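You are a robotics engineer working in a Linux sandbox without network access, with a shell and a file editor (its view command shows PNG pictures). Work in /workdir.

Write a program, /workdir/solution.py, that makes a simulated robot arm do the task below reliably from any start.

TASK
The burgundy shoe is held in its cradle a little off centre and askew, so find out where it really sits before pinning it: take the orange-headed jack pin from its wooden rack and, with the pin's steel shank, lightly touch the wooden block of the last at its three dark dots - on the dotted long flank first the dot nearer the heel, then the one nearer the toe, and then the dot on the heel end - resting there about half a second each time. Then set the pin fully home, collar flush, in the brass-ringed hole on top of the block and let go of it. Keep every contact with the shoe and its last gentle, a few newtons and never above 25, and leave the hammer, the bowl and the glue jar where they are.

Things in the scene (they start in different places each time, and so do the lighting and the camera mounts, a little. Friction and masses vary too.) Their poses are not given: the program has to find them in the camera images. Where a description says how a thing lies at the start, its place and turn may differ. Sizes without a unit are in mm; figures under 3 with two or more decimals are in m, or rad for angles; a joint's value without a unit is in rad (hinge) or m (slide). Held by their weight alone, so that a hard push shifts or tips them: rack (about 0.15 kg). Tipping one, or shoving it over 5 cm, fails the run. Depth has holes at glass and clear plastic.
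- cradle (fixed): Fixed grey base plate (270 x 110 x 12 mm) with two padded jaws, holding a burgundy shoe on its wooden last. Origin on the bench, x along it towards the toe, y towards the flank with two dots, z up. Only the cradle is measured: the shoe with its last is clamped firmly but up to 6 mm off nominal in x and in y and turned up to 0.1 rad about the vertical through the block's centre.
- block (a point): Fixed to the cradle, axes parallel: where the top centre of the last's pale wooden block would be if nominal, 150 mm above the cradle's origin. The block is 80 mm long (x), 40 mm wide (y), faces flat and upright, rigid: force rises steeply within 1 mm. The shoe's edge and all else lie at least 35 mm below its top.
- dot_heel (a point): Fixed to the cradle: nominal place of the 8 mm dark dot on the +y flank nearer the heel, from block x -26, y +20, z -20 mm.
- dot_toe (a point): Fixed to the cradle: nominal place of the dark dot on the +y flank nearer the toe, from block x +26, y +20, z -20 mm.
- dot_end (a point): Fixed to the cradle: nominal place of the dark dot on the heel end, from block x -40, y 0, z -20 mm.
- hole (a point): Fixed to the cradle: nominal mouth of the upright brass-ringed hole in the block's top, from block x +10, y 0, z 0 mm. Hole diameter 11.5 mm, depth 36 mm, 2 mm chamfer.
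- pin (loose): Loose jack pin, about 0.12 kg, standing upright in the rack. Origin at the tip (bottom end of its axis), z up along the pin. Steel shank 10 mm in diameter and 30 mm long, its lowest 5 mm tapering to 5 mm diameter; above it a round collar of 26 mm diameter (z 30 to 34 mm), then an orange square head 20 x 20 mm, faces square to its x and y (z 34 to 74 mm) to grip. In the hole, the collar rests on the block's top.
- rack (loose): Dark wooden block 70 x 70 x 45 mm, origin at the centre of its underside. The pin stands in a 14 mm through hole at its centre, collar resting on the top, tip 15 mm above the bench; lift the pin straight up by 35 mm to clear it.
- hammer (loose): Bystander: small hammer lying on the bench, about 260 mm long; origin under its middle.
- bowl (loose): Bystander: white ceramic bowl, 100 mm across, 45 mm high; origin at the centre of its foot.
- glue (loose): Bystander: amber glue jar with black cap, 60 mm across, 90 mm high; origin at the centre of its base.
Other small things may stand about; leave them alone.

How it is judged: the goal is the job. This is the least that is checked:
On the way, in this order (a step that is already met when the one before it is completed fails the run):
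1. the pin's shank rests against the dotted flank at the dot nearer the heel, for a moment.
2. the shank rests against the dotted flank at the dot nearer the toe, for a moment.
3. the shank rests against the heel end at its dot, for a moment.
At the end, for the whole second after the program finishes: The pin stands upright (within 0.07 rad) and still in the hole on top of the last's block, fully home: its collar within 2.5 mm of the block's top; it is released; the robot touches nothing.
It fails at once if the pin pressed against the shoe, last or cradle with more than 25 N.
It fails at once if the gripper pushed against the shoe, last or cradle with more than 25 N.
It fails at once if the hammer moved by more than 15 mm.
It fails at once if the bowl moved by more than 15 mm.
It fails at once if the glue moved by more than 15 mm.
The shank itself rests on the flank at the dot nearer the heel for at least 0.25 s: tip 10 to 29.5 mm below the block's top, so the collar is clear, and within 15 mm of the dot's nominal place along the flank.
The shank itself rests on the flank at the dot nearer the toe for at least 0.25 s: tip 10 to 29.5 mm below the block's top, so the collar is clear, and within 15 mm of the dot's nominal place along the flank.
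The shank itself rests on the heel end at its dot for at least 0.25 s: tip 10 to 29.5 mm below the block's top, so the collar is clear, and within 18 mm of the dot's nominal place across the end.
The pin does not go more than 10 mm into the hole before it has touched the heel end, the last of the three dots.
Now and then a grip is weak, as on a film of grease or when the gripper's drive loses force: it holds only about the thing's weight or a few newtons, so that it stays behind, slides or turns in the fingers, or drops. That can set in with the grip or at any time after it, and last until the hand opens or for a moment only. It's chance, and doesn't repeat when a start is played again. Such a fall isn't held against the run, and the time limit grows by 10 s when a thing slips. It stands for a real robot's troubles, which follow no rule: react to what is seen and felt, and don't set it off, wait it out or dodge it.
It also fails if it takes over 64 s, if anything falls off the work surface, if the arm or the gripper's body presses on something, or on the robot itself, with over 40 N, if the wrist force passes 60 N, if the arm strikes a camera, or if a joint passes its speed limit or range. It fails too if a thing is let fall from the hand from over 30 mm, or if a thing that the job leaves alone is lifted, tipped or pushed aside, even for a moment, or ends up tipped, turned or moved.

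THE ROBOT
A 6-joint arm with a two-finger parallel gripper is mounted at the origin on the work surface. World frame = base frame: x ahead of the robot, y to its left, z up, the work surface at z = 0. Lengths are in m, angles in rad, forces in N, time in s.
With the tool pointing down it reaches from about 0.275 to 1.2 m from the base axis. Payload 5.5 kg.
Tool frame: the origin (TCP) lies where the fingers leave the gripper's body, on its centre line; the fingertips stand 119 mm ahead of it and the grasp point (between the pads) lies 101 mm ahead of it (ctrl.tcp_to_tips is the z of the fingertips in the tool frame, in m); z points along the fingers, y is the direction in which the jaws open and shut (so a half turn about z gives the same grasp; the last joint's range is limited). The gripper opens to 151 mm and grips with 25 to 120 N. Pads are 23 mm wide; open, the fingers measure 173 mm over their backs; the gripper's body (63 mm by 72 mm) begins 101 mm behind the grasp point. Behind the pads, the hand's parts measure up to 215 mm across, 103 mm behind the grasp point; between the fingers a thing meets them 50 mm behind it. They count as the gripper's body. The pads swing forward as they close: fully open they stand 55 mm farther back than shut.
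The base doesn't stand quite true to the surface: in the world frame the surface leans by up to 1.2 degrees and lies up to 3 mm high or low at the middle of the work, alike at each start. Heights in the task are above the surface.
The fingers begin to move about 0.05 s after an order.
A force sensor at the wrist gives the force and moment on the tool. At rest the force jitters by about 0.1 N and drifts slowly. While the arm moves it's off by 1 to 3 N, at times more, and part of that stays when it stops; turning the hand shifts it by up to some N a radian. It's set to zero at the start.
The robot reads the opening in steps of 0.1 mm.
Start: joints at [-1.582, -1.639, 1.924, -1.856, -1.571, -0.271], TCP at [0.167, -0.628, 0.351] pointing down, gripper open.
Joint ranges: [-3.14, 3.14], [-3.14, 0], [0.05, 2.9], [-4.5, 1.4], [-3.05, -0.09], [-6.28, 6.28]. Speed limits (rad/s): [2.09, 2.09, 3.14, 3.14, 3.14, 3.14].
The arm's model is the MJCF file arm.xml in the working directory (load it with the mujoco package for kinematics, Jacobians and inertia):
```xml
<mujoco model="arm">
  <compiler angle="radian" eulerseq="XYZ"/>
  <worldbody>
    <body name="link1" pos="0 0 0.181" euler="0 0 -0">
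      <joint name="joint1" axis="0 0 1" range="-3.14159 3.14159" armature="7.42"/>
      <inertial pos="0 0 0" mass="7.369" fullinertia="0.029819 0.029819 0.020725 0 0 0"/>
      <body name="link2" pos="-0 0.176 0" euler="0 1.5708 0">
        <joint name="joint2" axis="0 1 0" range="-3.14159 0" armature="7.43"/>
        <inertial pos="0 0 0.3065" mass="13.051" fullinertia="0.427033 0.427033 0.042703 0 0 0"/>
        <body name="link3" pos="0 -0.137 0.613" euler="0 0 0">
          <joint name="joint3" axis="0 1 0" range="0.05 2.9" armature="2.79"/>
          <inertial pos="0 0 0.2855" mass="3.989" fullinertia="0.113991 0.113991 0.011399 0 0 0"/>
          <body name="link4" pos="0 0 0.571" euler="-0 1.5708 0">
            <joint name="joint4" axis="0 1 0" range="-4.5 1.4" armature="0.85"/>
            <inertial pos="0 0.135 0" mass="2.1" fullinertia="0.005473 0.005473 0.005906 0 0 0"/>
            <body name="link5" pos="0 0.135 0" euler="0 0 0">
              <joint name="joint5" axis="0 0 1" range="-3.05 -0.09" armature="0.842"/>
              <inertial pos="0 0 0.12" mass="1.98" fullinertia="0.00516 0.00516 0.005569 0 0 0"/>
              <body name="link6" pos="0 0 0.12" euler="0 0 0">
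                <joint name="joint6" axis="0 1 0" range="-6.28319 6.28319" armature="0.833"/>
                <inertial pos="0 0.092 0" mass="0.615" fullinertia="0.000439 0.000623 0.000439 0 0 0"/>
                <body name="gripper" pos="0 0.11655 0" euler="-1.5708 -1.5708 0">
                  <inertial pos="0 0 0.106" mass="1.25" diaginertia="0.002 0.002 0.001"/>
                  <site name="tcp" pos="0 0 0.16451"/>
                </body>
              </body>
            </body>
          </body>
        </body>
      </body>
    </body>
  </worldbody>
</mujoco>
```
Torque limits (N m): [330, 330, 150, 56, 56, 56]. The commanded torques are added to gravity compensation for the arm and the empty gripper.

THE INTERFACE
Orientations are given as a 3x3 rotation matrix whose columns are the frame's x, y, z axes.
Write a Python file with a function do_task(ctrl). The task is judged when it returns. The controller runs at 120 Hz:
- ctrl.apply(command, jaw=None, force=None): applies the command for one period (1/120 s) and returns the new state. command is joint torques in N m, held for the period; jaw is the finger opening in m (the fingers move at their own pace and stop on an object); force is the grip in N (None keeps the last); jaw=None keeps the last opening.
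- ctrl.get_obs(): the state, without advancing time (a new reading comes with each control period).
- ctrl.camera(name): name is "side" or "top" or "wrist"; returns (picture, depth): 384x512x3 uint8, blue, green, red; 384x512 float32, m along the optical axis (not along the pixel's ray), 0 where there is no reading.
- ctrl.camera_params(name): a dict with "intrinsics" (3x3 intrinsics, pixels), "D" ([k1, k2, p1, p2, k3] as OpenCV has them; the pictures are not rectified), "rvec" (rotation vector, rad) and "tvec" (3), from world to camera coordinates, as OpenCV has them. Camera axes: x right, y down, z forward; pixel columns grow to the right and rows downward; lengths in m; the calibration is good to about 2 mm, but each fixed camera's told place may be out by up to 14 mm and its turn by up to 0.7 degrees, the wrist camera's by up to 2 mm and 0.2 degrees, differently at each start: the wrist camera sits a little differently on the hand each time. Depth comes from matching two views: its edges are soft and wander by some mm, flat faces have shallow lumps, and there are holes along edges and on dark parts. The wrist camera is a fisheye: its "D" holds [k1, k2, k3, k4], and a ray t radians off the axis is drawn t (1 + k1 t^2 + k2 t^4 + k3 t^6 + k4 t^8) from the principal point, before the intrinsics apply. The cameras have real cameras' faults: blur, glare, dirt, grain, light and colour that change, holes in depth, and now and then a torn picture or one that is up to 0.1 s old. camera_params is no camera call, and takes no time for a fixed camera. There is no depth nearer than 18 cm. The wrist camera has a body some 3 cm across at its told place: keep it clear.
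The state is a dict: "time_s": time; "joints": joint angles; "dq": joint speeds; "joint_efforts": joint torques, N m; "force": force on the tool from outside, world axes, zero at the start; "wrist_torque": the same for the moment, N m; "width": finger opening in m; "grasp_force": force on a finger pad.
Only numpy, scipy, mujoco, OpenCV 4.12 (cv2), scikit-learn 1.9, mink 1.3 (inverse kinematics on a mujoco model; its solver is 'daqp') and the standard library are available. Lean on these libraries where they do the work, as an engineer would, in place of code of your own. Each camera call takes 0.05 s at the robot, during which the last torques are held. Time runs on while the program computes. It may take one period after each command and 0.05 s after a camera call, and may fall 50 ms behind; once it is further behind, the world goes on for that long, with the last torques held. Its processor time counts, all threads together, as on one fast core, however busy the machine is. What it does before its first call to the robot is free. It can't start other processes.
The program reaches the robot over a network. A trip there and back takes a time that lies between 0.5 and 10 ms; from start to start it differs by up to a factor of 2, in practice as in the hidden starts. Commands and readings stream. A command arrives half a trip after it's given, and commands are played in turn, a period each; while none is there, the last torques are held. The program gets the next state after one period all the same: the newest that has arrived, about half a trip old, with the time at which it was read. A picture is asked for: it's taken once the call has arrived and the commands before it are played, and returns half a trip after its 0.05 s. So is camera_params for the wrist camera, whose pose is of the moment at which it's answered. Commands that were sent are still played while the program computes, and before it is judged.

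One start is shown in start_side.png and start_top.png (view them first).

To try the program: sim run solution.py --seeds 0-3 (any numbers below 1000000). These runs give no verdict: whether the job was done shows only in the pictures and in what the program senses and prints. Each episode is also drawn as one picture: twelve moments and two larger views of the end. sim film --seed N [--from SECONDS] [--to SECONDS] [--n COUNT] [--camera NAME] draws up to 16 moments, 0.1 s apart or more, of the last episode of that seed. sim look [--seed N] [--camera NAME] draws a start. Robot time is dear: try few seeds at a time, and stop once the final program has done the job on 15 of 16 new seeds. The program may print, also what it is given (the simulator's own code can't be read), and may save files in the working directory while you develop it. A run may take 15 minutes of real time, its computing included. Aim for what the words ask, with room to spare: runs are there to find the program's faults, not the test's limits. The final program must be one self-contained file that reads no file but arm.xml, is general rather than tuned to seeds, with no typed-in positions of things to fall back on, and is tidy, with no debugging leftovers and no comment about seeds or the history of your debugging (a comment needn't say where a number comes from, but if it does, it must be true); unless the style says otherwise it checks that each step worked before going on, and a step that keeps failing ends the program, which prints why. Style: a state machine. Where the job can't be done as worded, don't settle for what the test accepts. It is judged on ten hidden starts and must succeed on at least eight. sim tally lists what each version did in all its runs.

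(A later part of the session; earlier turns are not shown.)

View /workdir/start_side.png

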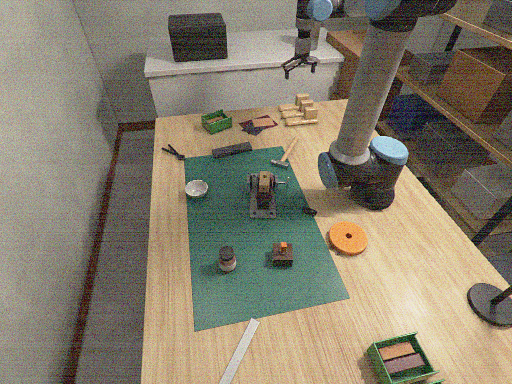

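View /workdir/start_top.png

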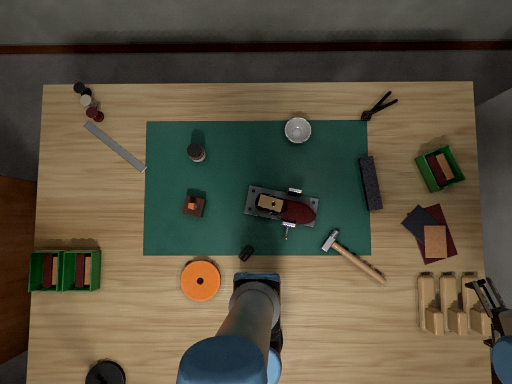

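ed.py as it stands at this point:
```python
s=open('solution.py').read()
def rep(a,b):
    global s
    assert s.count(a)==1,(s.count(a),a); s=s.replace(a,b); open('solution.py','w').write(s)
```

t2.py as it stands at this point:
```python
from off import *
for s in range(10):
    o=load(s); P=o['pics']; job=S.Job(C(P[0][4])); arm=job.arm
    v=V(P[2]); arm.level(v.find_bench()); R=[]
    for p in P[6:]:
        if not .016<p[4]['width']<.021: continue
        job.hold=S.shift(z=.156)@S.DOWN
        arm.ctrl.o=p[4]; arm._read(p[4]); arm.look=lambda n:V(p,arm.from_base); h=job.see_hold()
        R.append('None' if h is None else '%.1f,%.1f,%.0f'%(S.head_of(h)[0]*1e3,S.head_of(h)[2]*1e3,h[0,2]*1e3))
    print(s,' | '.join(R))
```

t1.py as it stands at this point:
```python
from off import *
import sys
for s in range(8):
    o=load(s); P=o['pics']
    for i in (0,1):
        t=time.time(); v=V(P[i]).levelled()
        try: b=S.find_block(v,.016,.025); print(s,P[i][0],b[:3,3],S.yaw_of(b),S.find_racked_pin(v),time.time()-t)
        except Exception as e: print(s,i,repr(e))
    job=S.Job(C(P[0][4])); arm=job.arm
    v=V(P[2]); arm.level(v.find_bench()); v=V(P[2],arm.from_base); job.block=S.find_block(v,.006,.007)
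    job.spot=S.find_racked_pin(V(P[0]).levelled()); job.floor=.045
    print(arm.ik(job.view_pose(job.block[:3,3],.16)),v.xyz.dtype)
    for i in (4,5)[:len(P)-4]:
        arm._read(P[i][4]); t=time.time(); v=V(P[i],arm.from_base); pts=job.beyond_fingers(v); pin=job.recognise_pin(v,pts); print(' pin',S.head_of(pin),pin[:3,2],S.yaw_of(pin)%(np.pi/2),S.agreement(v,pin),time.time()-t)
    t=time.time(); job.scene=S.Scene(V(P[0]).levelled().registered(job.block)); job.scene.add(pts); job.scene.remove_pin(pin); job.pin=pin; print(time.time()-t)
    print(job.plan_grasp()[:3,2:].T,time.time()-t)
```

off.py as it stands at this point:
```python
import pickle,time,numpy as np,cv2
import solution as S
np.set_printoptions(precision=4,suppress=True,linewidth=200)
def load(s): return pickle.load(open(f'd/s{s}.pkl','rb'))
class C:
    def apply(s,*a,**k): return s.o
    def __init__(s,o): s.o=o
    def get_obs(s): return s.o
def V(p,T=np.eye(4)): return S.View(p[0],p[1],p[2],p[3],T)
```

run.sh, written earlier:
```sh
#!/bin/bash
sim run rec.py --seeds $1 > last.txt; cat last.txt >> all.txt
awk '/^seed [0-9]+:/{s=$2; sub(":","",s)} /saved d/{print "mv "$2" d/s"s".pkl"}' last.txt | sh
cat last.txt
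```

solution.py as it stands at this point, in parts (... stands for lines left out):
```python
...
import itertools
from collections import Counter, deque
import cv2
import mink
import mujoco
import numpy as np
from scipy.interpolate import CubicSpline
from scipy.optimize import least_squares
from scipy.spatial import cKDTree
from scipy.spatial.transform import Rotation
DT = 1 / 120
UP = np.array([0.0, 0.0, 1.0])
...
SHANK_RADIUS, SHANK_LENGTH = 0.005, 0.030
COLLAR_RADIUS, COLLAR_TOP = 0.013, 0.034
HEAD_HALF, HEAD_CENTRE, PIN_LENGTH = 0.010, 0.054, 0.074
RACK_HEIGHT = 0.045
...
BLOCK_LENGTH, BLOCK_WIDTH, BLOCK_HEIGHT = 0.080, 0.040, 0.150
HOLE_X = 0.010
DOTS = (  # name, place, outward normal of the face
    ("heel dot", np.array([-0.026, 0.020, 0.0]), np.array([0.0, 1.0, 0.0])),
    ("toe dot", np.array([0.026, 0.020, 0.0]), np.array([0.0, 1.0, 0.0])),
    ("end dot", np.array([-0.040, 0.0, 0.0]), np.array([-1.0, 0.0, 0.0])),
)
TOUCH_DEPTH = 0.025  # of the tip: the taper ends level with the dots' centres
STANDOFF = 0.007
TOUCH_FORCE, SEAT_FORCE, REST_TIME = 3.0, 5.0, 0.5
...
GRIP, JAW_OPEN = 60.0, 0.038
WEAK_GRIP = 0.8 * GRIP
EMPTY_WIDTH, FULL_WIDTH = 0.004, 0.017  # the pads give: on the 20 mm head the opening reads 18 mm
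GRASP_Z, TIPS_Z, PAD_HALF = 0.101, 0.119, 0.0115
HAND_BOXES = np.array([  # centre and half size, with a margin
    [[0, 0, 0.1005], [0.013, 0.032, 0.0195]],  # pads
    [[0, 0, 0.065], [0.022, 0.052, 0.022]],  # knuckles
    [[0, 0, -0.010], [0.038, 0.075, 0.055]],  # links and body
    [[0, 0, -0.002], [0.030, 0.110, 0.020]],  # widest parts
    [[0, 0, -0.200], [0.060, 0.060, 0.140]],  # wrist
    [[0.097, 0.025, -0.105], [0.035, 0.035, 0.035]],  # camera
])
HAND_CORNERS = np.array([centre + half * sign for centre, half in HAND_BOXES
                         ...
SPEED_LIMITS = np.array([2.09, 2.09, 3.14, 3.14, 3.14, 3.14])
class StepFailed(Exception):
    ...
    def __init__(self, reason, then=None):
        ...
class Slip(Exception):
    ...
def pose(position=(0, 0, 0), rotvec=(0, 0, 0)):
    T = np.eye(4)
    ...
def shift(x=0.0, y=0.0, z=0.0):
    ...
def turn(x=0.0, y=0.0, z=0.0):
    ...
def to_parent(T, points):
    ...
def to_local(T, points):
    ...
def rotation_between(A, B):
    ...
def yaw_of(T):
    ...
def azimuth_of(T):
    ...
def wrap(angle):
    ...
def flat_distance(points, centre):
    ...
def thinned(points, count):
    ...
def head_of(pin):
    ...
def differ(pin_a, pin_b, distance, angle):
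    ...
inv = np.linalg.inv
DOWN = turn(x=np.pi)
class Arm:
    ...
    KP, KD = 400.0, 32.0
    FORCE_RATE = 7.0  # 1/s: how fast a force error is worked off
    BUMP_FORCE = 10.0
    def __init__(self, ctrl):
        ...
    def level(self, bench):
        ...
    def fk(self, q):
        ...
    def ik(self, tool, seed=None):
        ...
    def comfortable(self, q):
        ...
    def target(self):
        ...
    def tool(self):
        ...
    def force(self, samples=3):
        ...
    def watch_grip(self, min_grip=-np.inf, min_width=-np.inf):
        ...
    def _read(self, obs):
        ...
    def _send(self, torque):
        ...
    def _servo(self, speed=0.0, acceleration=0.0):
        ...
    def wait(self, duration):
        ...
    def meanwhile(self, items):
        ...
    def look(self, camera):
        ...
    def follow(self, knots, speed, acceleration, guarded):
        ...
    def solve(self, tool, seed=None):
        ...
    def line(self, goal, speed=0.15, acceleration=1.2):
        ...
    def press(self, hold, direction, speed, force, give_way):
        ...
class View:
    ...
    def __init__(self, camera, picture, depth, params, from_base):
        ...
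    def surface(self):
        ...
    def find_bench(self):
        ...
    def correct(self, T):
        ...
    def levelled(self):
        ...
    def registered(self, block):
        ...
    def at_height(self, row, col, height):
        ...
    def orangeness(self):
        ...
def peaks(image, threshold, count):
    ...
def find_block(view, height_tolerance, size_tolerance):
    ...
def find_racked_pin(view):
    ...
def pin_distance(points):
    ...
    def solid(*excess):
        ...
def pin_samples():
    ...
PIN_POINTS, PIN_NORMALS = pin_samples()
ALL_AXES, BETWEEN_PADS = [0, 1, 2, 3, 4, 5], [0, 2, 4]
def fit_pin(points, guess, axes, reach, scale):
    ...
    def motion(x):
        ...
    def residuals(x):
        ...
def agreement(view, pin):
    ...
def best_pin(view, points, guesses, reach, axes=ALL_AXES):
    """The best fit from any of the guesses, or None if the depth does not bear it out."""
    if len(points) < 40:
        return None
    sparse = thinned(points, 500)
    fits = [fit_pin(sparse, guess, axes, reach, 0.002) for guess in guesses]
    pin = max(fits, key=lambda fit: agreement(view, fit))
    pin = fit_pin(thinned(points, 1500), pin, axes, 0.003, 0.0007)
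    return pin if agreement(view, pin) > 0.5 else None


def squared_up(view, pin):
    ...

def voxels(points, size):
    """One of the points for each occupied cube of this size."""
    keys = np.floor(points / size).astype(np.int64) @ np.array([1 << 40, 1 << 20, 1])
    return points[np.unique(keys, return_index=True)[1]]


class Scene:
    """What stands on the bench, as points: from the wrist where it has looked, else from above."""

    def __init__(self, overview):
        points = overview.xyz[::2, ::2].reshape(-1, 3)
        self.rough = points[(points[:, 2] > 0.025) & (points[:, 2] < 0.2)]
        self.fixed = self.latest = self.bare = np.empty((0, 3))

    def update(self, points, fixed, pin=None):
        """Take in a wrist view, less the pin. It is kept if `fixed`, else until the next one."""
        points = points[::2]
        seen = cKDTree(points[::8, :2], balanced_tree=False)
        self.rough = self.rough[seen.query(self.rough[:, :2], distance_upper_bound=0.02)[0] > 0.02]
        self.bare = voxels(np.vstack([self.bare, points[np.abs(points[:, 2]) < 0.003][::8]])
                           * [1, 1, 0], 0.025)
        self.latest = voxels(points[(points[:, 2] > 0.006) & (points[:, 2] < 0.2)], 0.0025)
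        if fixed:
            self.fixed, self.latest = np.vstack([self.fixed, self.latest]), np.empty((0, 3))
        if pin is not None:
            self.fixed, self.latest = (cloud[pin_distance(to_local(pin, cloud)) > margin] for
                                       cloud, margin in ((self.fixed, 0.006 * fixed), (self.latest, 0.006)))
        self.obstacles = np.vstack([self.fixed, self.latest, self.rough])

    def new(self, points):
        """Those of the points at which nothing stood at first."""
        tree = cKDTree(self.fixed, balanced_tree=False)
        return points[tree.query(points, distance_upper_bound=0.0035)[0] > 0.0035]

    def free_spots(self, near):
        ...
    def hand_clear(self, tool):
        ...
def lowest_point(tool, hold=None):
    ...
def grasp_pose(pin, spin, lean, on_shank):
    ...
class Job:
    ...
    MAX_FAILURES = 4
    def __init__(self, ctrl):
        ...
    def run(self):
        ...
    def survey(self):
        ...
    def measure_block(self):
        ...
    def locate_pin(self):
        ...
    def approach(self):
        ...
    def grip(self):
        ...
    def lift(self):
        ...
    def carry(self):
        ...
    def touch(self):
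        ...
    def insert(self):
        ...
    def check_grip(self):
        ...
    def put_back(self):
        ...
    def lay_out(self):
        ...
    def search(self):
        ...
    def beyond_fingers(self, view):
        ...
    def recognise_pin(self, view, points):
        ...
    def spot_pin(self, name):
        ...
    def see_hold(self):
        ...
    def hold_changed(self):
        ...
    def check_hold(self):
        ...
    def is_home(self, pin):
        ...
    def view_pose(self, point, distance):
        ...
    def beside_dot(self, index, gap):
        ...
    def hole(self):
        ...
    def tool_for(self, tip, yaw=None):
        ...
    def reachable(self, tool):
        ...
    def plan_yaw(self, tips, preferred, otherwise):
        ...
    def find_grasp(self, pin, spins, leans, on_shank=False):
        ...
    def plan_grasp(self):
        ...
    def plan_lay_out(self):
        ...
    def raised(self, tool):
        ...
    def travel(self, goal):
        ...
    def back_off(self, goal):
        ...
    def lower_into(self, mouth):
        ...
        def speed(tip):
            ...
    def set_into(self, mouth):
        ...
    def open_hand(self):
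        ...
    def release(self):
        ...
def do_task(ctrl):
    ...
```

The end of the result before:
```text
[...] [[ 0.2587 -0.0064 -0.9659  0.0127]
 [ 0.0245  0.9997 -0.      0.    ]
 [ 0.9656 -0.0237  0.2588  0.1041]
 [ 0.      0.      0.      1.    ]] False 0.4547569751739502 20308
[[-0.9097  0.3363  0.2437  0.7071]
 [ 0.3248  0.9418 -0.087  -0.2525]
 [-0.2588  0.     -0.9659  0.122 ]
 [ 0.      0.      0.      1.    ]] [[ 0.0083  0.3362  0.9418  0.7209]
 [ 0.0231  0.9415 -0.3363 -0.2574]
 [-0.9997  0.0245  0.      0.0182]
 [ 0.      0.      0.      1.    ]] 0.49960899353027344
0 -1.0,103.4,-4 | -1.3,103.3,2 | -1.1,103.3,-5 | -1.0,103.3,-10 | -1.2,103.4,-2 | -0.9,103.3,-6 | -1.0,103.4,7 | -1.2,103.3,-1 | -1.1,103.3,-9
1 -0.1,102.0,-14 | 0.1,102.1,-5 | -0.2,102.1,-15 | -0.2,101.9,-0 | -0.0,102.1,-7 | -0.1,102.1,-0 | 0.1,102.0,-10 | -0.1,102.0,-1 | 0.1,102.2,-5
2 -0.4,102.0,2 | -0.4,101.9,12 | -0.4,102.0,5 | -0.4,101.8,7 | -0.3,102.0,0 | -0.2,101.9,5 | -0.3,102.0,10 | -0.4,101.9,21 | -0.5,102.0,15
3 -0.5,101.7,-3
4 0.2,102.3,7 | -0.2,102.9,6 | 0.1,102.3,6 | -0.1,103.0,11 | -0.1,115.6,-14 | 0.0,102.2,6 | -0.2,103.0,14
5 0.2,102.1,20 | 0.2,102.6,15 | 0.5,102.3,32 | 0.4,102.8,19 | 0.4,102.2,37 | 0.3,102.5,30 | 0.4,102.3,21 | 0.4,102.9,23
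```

```bash
cd /workdir; python - <<'E'
import ed
from ed import rep
rep('''    fits = [fit_pin(sparse, guess, axes, reach, 0.002) for guess in guesses]
    pin = max(fits, key=lambda fit: agreement(view, fit))
    pin = fit_pin(thinned(points, 1500), pin, axes, 0.003, 0.0007)
''','''    rated = []
    for guess in guesses:
        fit = fit_pin(sparse, guess, axes, reach, 0.002)
        if to_parent(fit, PIN_POINTS)[:, 2].min() > -0.005:  # not sunk into the bench
            explained = np.sum(np.abs(pin_distance(to_local(fit, sparse))) < 0.0015)
            rated.append((explained * agreement(view, fit), fit))
    if not rated:
        return None
    pin = max(rated, key=lambda item: item[0])[1]
    pin = fit_pin(thinned(points, 1500), pin, axes, 0.003, 0.0007)
''')
i=ed.s.index('        self.latest = voxels(points[(points'); j=ed.s.index('    def new(self')
rep(ed.s[i:j],'''        latest = voxels(points[(points[:, 2] > 0.006) & (points[:, 2] < 0.2)], 0.0025)
        if fixed:
            self.fixed = without(pin, np.vstack([self.fixed, latest]))
            self.obstacles = np.vstack([self.fixed, self.rough])
        else:
            self.obstacles = without(pin, np.vstack([self.fixed, latest, self.rough]))

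''')
rep("self.fixed = self.latest = self.bare","self.fixed = self.obstacles = self.bare")
rep('''class Scene:''','''def without(pin, points):
    return points if pin is None else points[pin_distance(to_local(pin, points)) > 0.006]


class Scene:''')
E
python t3.py | tail -32;  python t2.py | head -3; python t1.py 2>&1 | grep pin | head -3
```

```text
[[-0.2912 -0.9418  0.1681  0.7394]
 [-0.8156  0.3363  0.4709 -0.3663]
 [-0.5     0.     -0.866   0.1124]
 [ 0.      0.      0.      1.    ]] [[-0.0238 -0.9415  0.3363  0.7536]
 [ 0.0085  0.3362  0.9418 -0.3264]
 [-0.9997  0.0253  0.      0.0183]
 [ 0.      0.      0.      1.    ]] 0.6291394233703613
0.7244277000427246 (array([ 0.0312,  0.0516, -0.1285]), array([-0.7956, -0.6051,  0.0293]), array([-0.9994,  0.0191]), np.float64(0.9123195608939114))
[[ 0.4999 -0.0096 -0.866   0.0093]
 [ 0.0191  0.9998 -0.      0.    ]
 [ 0.8659 -0.0166  0.5     0.1007]
 [ 0.      0.      0.      1.    ]] False 0.5596020221710205 20144
[[-0.2912 -0.9418  0.1681  0.7394]
 [-0.8156  0.3363  0.4709 -0.3663]
 [-0.5     0.     -0.866   0.1124]
 [ 0.      0.      0.      1.    ]] [[-0.018  -0.9416  0.3363  0.7536]
 [ 0.0064  0.3362  0.9418 -0.3264]
 [-0.9998  0.0191 -0.      0.0206]
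 [ 0.      0.      0.      1.    ]] 0.6128170490264893
0.0126800537109375 None
0.7896959781646729 (array([ 0.029 ,  0.0512, -0.1281]), array([-0.8214, -0.5689,  0.0399]), array([-0.9989,  0.0245]), np.float64(0.9135577271056483))
[[ 0.2587 -0.0064 -0.9659  0.0127]
 [ 0.0245  0.9997 -0.      0.    ]
 [ 0.9656 -0.0237  0.2588  0.1041]
 [ 0.      0.      0.      1.    ]] False 0.47800636291503906 20279
[[-0.9097  0.3363  0.2437  0.7071]
 [ 0.3248  0.9418 -0.087  -0.2525]
 [-0.2588  0.     -0.9659  0.122 ]
 [ 0.      0.      0.      1.    ]] [[ 0.0083  0.3362  0.9418  0.7209]
 [ 0.0231  0.9415 -0.3363 -0.2574]
 [-0.9997  0.0245  0.      0.0182]
 [ 0.      0.      0.      1.    ]] 0.5227913856506348
0 -1.0,103.4,-4 | -1.3,103.3,2 | -1.1,103.3,-5 | -1.0,103.3,-10 | -1.2,103.4,-2 | -0.9,103.3,-6 | -1.0,103.4,7 | -1.2,103.3,-1 | -1.1,103.3,-9
1 -0.1,102.0,-14 | 0.1,102.1,-5 | -0.2,102.1,-15 | -0.2,101.9,-0 | -0.0,102.1,-7 | -0.1,102.1,-0 | 0.1,102.0,-10 | -0.1,102.0,-1 | 0.1,102.2,-5
2 -0.4,102.0,2 | -0.4,101.9,12 | -0.4,102.0,5 | -0.4,101.8,7 | -0.3,102.0,0 | -0.2,101.9,5 | -0.3,102.0,10 | -0.4,101.9,21 | -0.5,102.0,15
 pin [0.4817 0.173  0.0678] [0. 0. 1.] 0.3714191928769868 1.0 0.14799046516418457
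 pin [0.483  0.1749 0.0677] [0. 0. 1.] 0.43850322205067405 1.0 0.19095611572265625
    t=time.time(); job.scene=S.Scene(V(P[0]).levelled().registered(job.block)); job.scene.add(pts); job.scene.remove_pin(pin); job.pin=pin; print(time.time()-t)
```

```bash
cd /workdir; echo drop 1.0 3.2 > inject; ./run.sh 20-25 | grep -v drawn
```

```text
seed 20: ran (34.82 s, 0.07 s of it while the program computed)
  peaks (forces smoothed over 0.04 s; joint_speed as a share of its limit): {'wrist_N': 8.61, 'joint_speed': 0.65}
  printed:
       INJECT drop at 7.8
      8.0 s  carry: the grip gave way
     20.6 s  touched the heel dot with 2.9 N, -1.3 mm from where it was seen
     23.6 s  touched the toe dot with 2.8 N, -1.4 mm from where it was seen
     26.8 s  touched the end dot with 2.8 N, +0.7 mm from where it was seen
     33.2 s  the pin is home
    saved d/r16752803.pkl
seed 21: ran (17.42 s, 0.05 s of it while the program computed)
  peaks (forces smoothed over 0.04 s; joint_speed as a share of its limit): {'wrist_N': 8.66, 'joint_speed': 0.6}
  printed:
       INJECT drop at 8.5
      8.9 s  carry: the grip gave way
     12.7 s  approach: there is no room to grasp the pin
     13.8 s  approach: there is no room to grasp the pin
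     14.8 s  approach: there is no room to grasp the pin
     15.9 s  approach: there is no room to grasp the pin
    giving up: 'approach' keeps failing (there is no room to grasp the pin)
    saved d/r6677065.pkl
seed 22: ran (27.09 s, 0.07 s of it while the program computed)
  peaks (forces smoothed over 0.04 s; joint_speed as a share of its limit): {'wrist_N': 10.9, 'joint_speed': 0.65}
  printed:
       INJECT drop at 9.6
      9.8 s  touch: the grip gave way
    Traceback (most recent call last):
      File "/workdir/rec.py", line 31, in do_task
        try: S.do_task(w)
             ~~~~~~~~~^^^
      File "/workdir/solution.py", line 1140, in do_task
        Job(ctrl).run()
        ~~~~~~~~~~~~~^^
      File "/workdir/solution.py", line 656, in run
        following = getattr(self, state)()
      File "/workdir/solution.py", line 797, in touch
        self.check_hold()
        ~~~~~~~~~~~~~~~^^
      File "/workdir/solution.py", line 958, in check_hold
        if self.hold_changed() or self.arm.slipped:
           ~~~~~~~~~~~~~~~~~^^
      File "/workdir/solution.py", line 947, in hold_changed
        hold = self.see_hold()
      File "/workdir/solution.py", line 937, in see_hold
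        hold = best_pin(view, points, self.arm.meanwhile(guesses), reach, BETWEEN_PADS)
      File "/workdir/solution.py", line 526, in best_pin
        rated.append((explained * agreement(view, fit), fit))
                                  ~~~~~~~~~^^^^^^^^^^^
      File "/workdir/solution.py", line 509, in agreement
        col, row = np.clip(np.rint(pixels[:, 0]), 0, np.array(view.depth.shape[::-1]) - 1).astype(int).T
                                   ~~~~~~^^^^^^
    TypeError: 'NoneType' object is not subscriptable
    saved d/r769715.pkl
seed 23: ran (34.27 s, 0.12 s of it while the program computed)
  peaks (forces smoothed over 0.04 s; joint_speed as a share of its limit): {'wrist_N': 9.16, 'joint_speed': 0.65}
  printed:
       INJECT drop at 7.5
      7.7 s  carry: the grip gave way
     20.2 s  touched the heel dot with 2.8 N, -1.4 mm from where it was seen
     23.1 s  touched the toe dot with 2.8 N, -1.9 mm from where it was seen
     26.3 s  touched the end dot with 2.8 N, +0.6 mm from where it was seen
     32.6 s  the pin is home
    saved d/r12135465.pkl
seed 24: ran (13.23 s)
  peaks (forces smoothed over 0.04 s; joint_speed as a share of its limit): {'wrist_N': 11.52, 'joint_speed': 0.65}
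  printed:
       INJECT drop at 9.5
      9.8 s  touch: the grip gave way
     10.5 s  carry: bumped into something
     10.9 s  carry: bumped into something
     11.3 s  carry: bumped into something
     11.7 s  carry: bumped into something
    giving up: 'carry' keeps failing (bumped into something)
    saved d/r3874579.pkl
seed 25: ran (50.91 s, 0.14 s of it while the program computed)
  peaks (forces smoothed over 0.04 s; joint_speed as a share of its limit): {'wrist_N': 13.52, 'joint_speed': 0.65}
  printed:
       INJECT drop at 8.8
      9.0 s  carry: the grip gave way
     16.7 s  lay_out: bumped into something
     35.8 s  touched the heel dot with 2.9 N, -0.4 mm from where it was seen
     38.7 s  touched the toe dot with 2.8 N, -0.1 mm from where it was seen
     41.8 s  touched the end dot with 2.7 N, +0.9 mm from where it was seen
     49.3 s  the pin is home
    saved d/r13222973.pkl
6 run
```

```bash
cd /workdir; cat > full.py <<'E'
from off import *
import sys
T=[]
for a in sys.argv[1:]:
    s,t0,t1=a.split(':'); P=[p for p in load(s)['pics'] if float(t0)<=p[4]['time_s']<=float(t1)]
    for p in P:
        im=p[1].copy(); cv2.putText(im,'%s %.1f'%(s,p[4]['time_s']),(4,20),0,.7,(0,0,255),2); T.append(im)
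while len(T)%4: T.append(T[0]*0)
cv2.imwrite('m.png',np.vstack([np.hstack(T[i:i+4]) for i in range(0,len(T),4)]))
E
python full.py 21:9:13 22:9.7:27 24:9.7:13 25:10:31; python - <<'E'
from off import *
for s,a,b in ((24,9.3,11),(25,14.5,18.5)):
    o=load(s); arm=S.Job(C(o['pics'][0][4])).arm; arm.level(V(o['pics'][2]).find_bench())
    for ob,t,j in o['log'][::7]:
        if a<ob['time_s']<b: print(round(ob['time_s'],2),(S.to_parent(arm.fk(ob['joints']),.101*S.UP)*1e3).round(1),ob['force'].round(1),round(ob['width'],4),round(ob['grasp_force']))
E
```

View /workdir/m.png

```text
9.34 [556.7 -65.8 217.5] [ 1.1  0.  -0.2] 0.0181 60
9.4 [556.7 -65.8 211.8] [ 0.8 -0.2 -0.3] 0.0181 60
9.46 [556.7 -65.8 205.1] [ 0.7 -0.2 -0.5] 0.0181 60
9.52 [556.6 -65.8 198.1] [ 0.9  0.  -1.2] 0.0181 60
9.57 [556.6 -65.8 191.6] [ 0.8 -0.3 -1.7] 0.0188 41
9.63 [556.7 -65.8 187.3] [ 1.  -0.3 -1.2] 0.0238 0
9.69 [556.9 -65.9 185.4] [ 0.9 -0.4 -0.5] 0.024 0
9.75 [557.1 -65.9 185.1] [ 1.  -0.  -0.6] 0.024 0
9.81 [557.1 -65.9 185.3] [ 1.  -0.1  0.2] 0.024 0
9.87 [557.5 -66.1 185.9] [-0.1  1.3 18.1] 0.0186 45
9.97 [558.1 -66.4 186.4] [0.4 0.3 6.7] 0.0171 61
10.03 [558.1 -66.4 186.4] [1.1 0.3 6.3] 0.0171 61
10.09 [558.1 -66.4 186.5] [ 1.6 -0.2  4.4] 0.0171 61
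10.15 [557.6 -66.2 187.5] [ 0.5  0.2 -3.9] 0.0171 60
10.21 [557.2 -66.1 189.2] [ 0.8 -0.4  3.1] 0.0171 60
10.27 [556.8 -65.9 187.7] [ 0.5  0.  -1.7] 0.0171 60
10.32 [556.8 -65.8 186.5] [0.1 0.8 7.7] 0.0171 62
10.38 [557.6 -66.1 186.4] [0.  0.4 8.4] 0.0171 62
10.44 [557.9 -66.3 186.5] [0.4 0.  6. ] 0.0171 61
10.5 [557.9 -66.3 186.5] [0.6 0.2 7.1] 0.0171 61
10.56 [557.6 -66.2 187. ] [ 0.8 -0.4 -3. ] 0.0171 60
10.62 [557.2 -66.  188.6] [ 0.7 -0.3  1.9] 0.0171 60
10.68 [556.8 -65.9 187.3] [ 0.7 -0.  -1.1] 0.0171 60
10.73 [556.9 -65.9 186.5] [-0.7  0.8  9.5] 0.0171 62
10.79 [557.5 -66.1 186.4] [0.2 0.2 8.3] 0.0171 62
10.85 [557.8 -66.3 186.5] [0.4 0.2 6.1] 0.0171 61
10.91 [557.8 -66.3 186.5] [0.6 0.2 6.8] 0.0171 61
10.97 [557.7 -66.2 186.8] [ 1.1  0.1 -2.8] 0.0171 60
14.53 [661.  -22.1  83.4] [-0.   0.4 -1.2] 0.0379 0
14.58 [661.1 -22.1  81.9] [ 0.   0.4 -0.5] 0.0379 0
14.64 [661.1 -22.1  81.9] [-0.1  0.3  0.4] 0.0379 0
14.7 [661.1 -22.1  81.8] [-0.3  0.3  0.4] 0.0379 0
14.81 [661.  -22.1  81.6] [0.2 0.4 0.9] 0.0379 0
14.87 [660.7 -22.1  79.2] [0.8 0.5 2. ] 0.0379 0
14.93 [659.7 -22.2  73.5] [0.4 0.4 0.1] 0.0379 0
14.98 [658.8 -22.2  68.4] [ 0.2  0.9 -1.7] 0.0379 0
15.04 [658.6 -22.2  67. ] [-0.2  0.2 -0.9] 0.0379 0
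15.1 [658.8 -22.3  67.2] [0.2 0.4 0.8] 0.0379 0
15.16 [658.6 -22.2  66.2] [0.2 0.3 1.1] 0.0379 0
15.22 [658.2 -21.9  63.7] [ 0.1 -0.   1.3] 0.0379 0
15.28 [657.5 -21.4  59.4] [ 0.2 -0.   1.2] 0.0379 0
15.33 [656.5 -20.7  53.7] [-0.2  0.3  0.7] 0.0379 0
15.39 [655.4 -19.9  47.2] [-0.1  0.1  0.7] 0.0379 0
15.45 [654.3 -19.1  40.3] [ 0.3 -0.2  0.1] 0.0379 0
15.51 [653.3 -18.4  34. ] [ 0.2  0.1 -0.4] 0.0379 0
15.57 [652.5 -17.8  28.9] [ 0.1 -0.1 -0.8] 0.0379 0
15.62 [651.9 -17.4  25.3] [-0.   0.2 -1. ] 0.0379 0
15.68 [651.7 -17.2  23.5] [ 0.1  0.3 -0.4] 0.0379 0
15.74 [651.6 -17.1  23. ] [0.1 0.3 0. ] 0.0379 0
15.8 [651.6 -17.1  23. ] [-0.1  0.4  0.2] 0.0379 0
15.86 [651.6 -17.1  23. ] [0.1 0.3 0.3] 0.0374 0
15.92 [651.6 -17.1  23. ] [0.  0.3 0.3] 0.029 0
15.97 [651.6 -17.1  23. ] [-2.1 -3.4  4.7] 0.0197 6
16.03 [652.  -17.2  23.7] [0.1 0.3 2.1] 0.0161 60
16.09 [652.  -17.2  23.6] [-0.7  0.5  6.3] 0.0161 61
16.15 [652.  -17.2  23.7] [0.1 0.3 2.7] 0.0161 61
16.21 [651.8 -17.1  24.6] [-0.1  0.4 -2.5] 0.0161 61
16.27 [651.5 -17.1  28.4] [ 0.   0.3 -3. ] 0.0161 61
16.32 [651.4 -17.1  36. ] [-0.4  0.3 -3.3] 0.0161 61
16.38 [651.8 -17.2  44.8] [0.4 0.4 7.9] 0.0161 61
16.44 [651.5 -17.1  42.2] [-0.6  0.6  0.3] 0.0161 61
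16.5 [651.5 -17.1  38.6] [0.1 0.2 0.9] 0.0161 61
16.56 [651.4 -17.1  32.3] [-0.2  0.8 -1.1] 0.0161 61
16.62 [651.3 -17.1  26. ] [ 0.1  0.5 -2.6] 0.0161 61
16.68 [651.5 -17.1  23.4] [-5.5  1.8 22.3] 0.0161 64
16.73 [651.7 -17.1  23.8] [0.  0.2 0.6] 0.0161 61
16.79 [651.7 -17.1  23.8] [-0.2  0.5 -0.2] 0.0161 61
16.85 [651.6 -17.   25.3] [-0.3  0.3 -2.9] 0.0161 61
16.91 [651.4 -17.1  30.1] [ 0.2  0.7 -3.5] 0.0161 61
16.97 [651.4 -17.1  38.9] [ 0.5  0.3 -3.6] 0.0161 61
17.02 [651.5 -17.1  51.5] [ 0.5  0.1 -2.9] 0.0161 61
17.08 [651.5 -17.1  67.5] [ 0.3  1.4 -3. ] 0.0161 61
17.14 [651.6 -17.1  86.1] [-0.7  0.6 -2.1] 0.0161 61
17.2 [651.6 -17.1 106.1] [ 0.1  1.  -1. ] 0.0161 61
17.26 [651.7 -17.1 126.4] [ 0.5  0.8 -1.4] 0.0161 61
17.32 [651.7 -17.1 145.8] [0.3 0.4 0.2] 0.0161 61
17.38 [651.7 -17.1 163.1] [-0.   0.2  0.3] 0.0161 61
17.43 [651.6 -17.1 177.3] [-0.7  0.9 -0. ] 0.0161 61
17.49 [651.6 -17.1 187.9] [-0.3  0.9  0.5] 0.0161 61
17.55 [651.6 -17.1 194.6] [0.2 0.4 1. ] 0.0161 61
17.61 [651.5 -17.1 197.8] [0.  0.1 0.2] 0.0161 61
17.67 [651.5 -17.1 198.6] [-0.1  0.4 -0.5] 0.0161 61
17.73 [651.4 -17.1 198.6] [ 0.   0.3 -1.1] 0.0161 61
17.78 [651.4 -17.1 198.7] [ 0.1  0.2 -1.1] 0.0161 61
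17.84 [651.5 -17.2 198.7] [ 0.1  0.3 -1.1] 0.0161 61
17.9 [651.6 -17.3 198.8] [ 0.   0.5 -1. ] 0.0161 61
17.96 [651.8 -17.5 198.8] [ 0.1  0.5 -0.8] 0.0161 61
18.02 [652.  -17.9 198.9] [ 0.2  0.8 -1.2] 0.0161 61
18.07 [652.3 -18.3 199. ] [ 0.4  0.4 -0.9] 0.0161 61
18.13 [652.7 -18.9 199.1] [-0.   0.1 -1.2] 0.0161 61
18.19 [653.2 -19.7 199.3] [ 0.2  0.4 -1.3] 0.0161 61
18.25 [653.8 -20.5 199.5] [ 0.3  0.9 -1.2] 0.0161 61
18.31 [654.4 -21.5 199.7] [ 0.7  0.  -0.8] 0.0161 61
18.37 [655.1 -22.6 199.9] [ 0.6  0.3 -0.7] 0.0161 61
18.43 [655.8 -23.9 200.1] [ 0.3  0.1 -1.3] 0.0161 61
18.48 [656.6 -25.2 200.3] [ 0.5  0.9 -1.3] 0.0161 61
```

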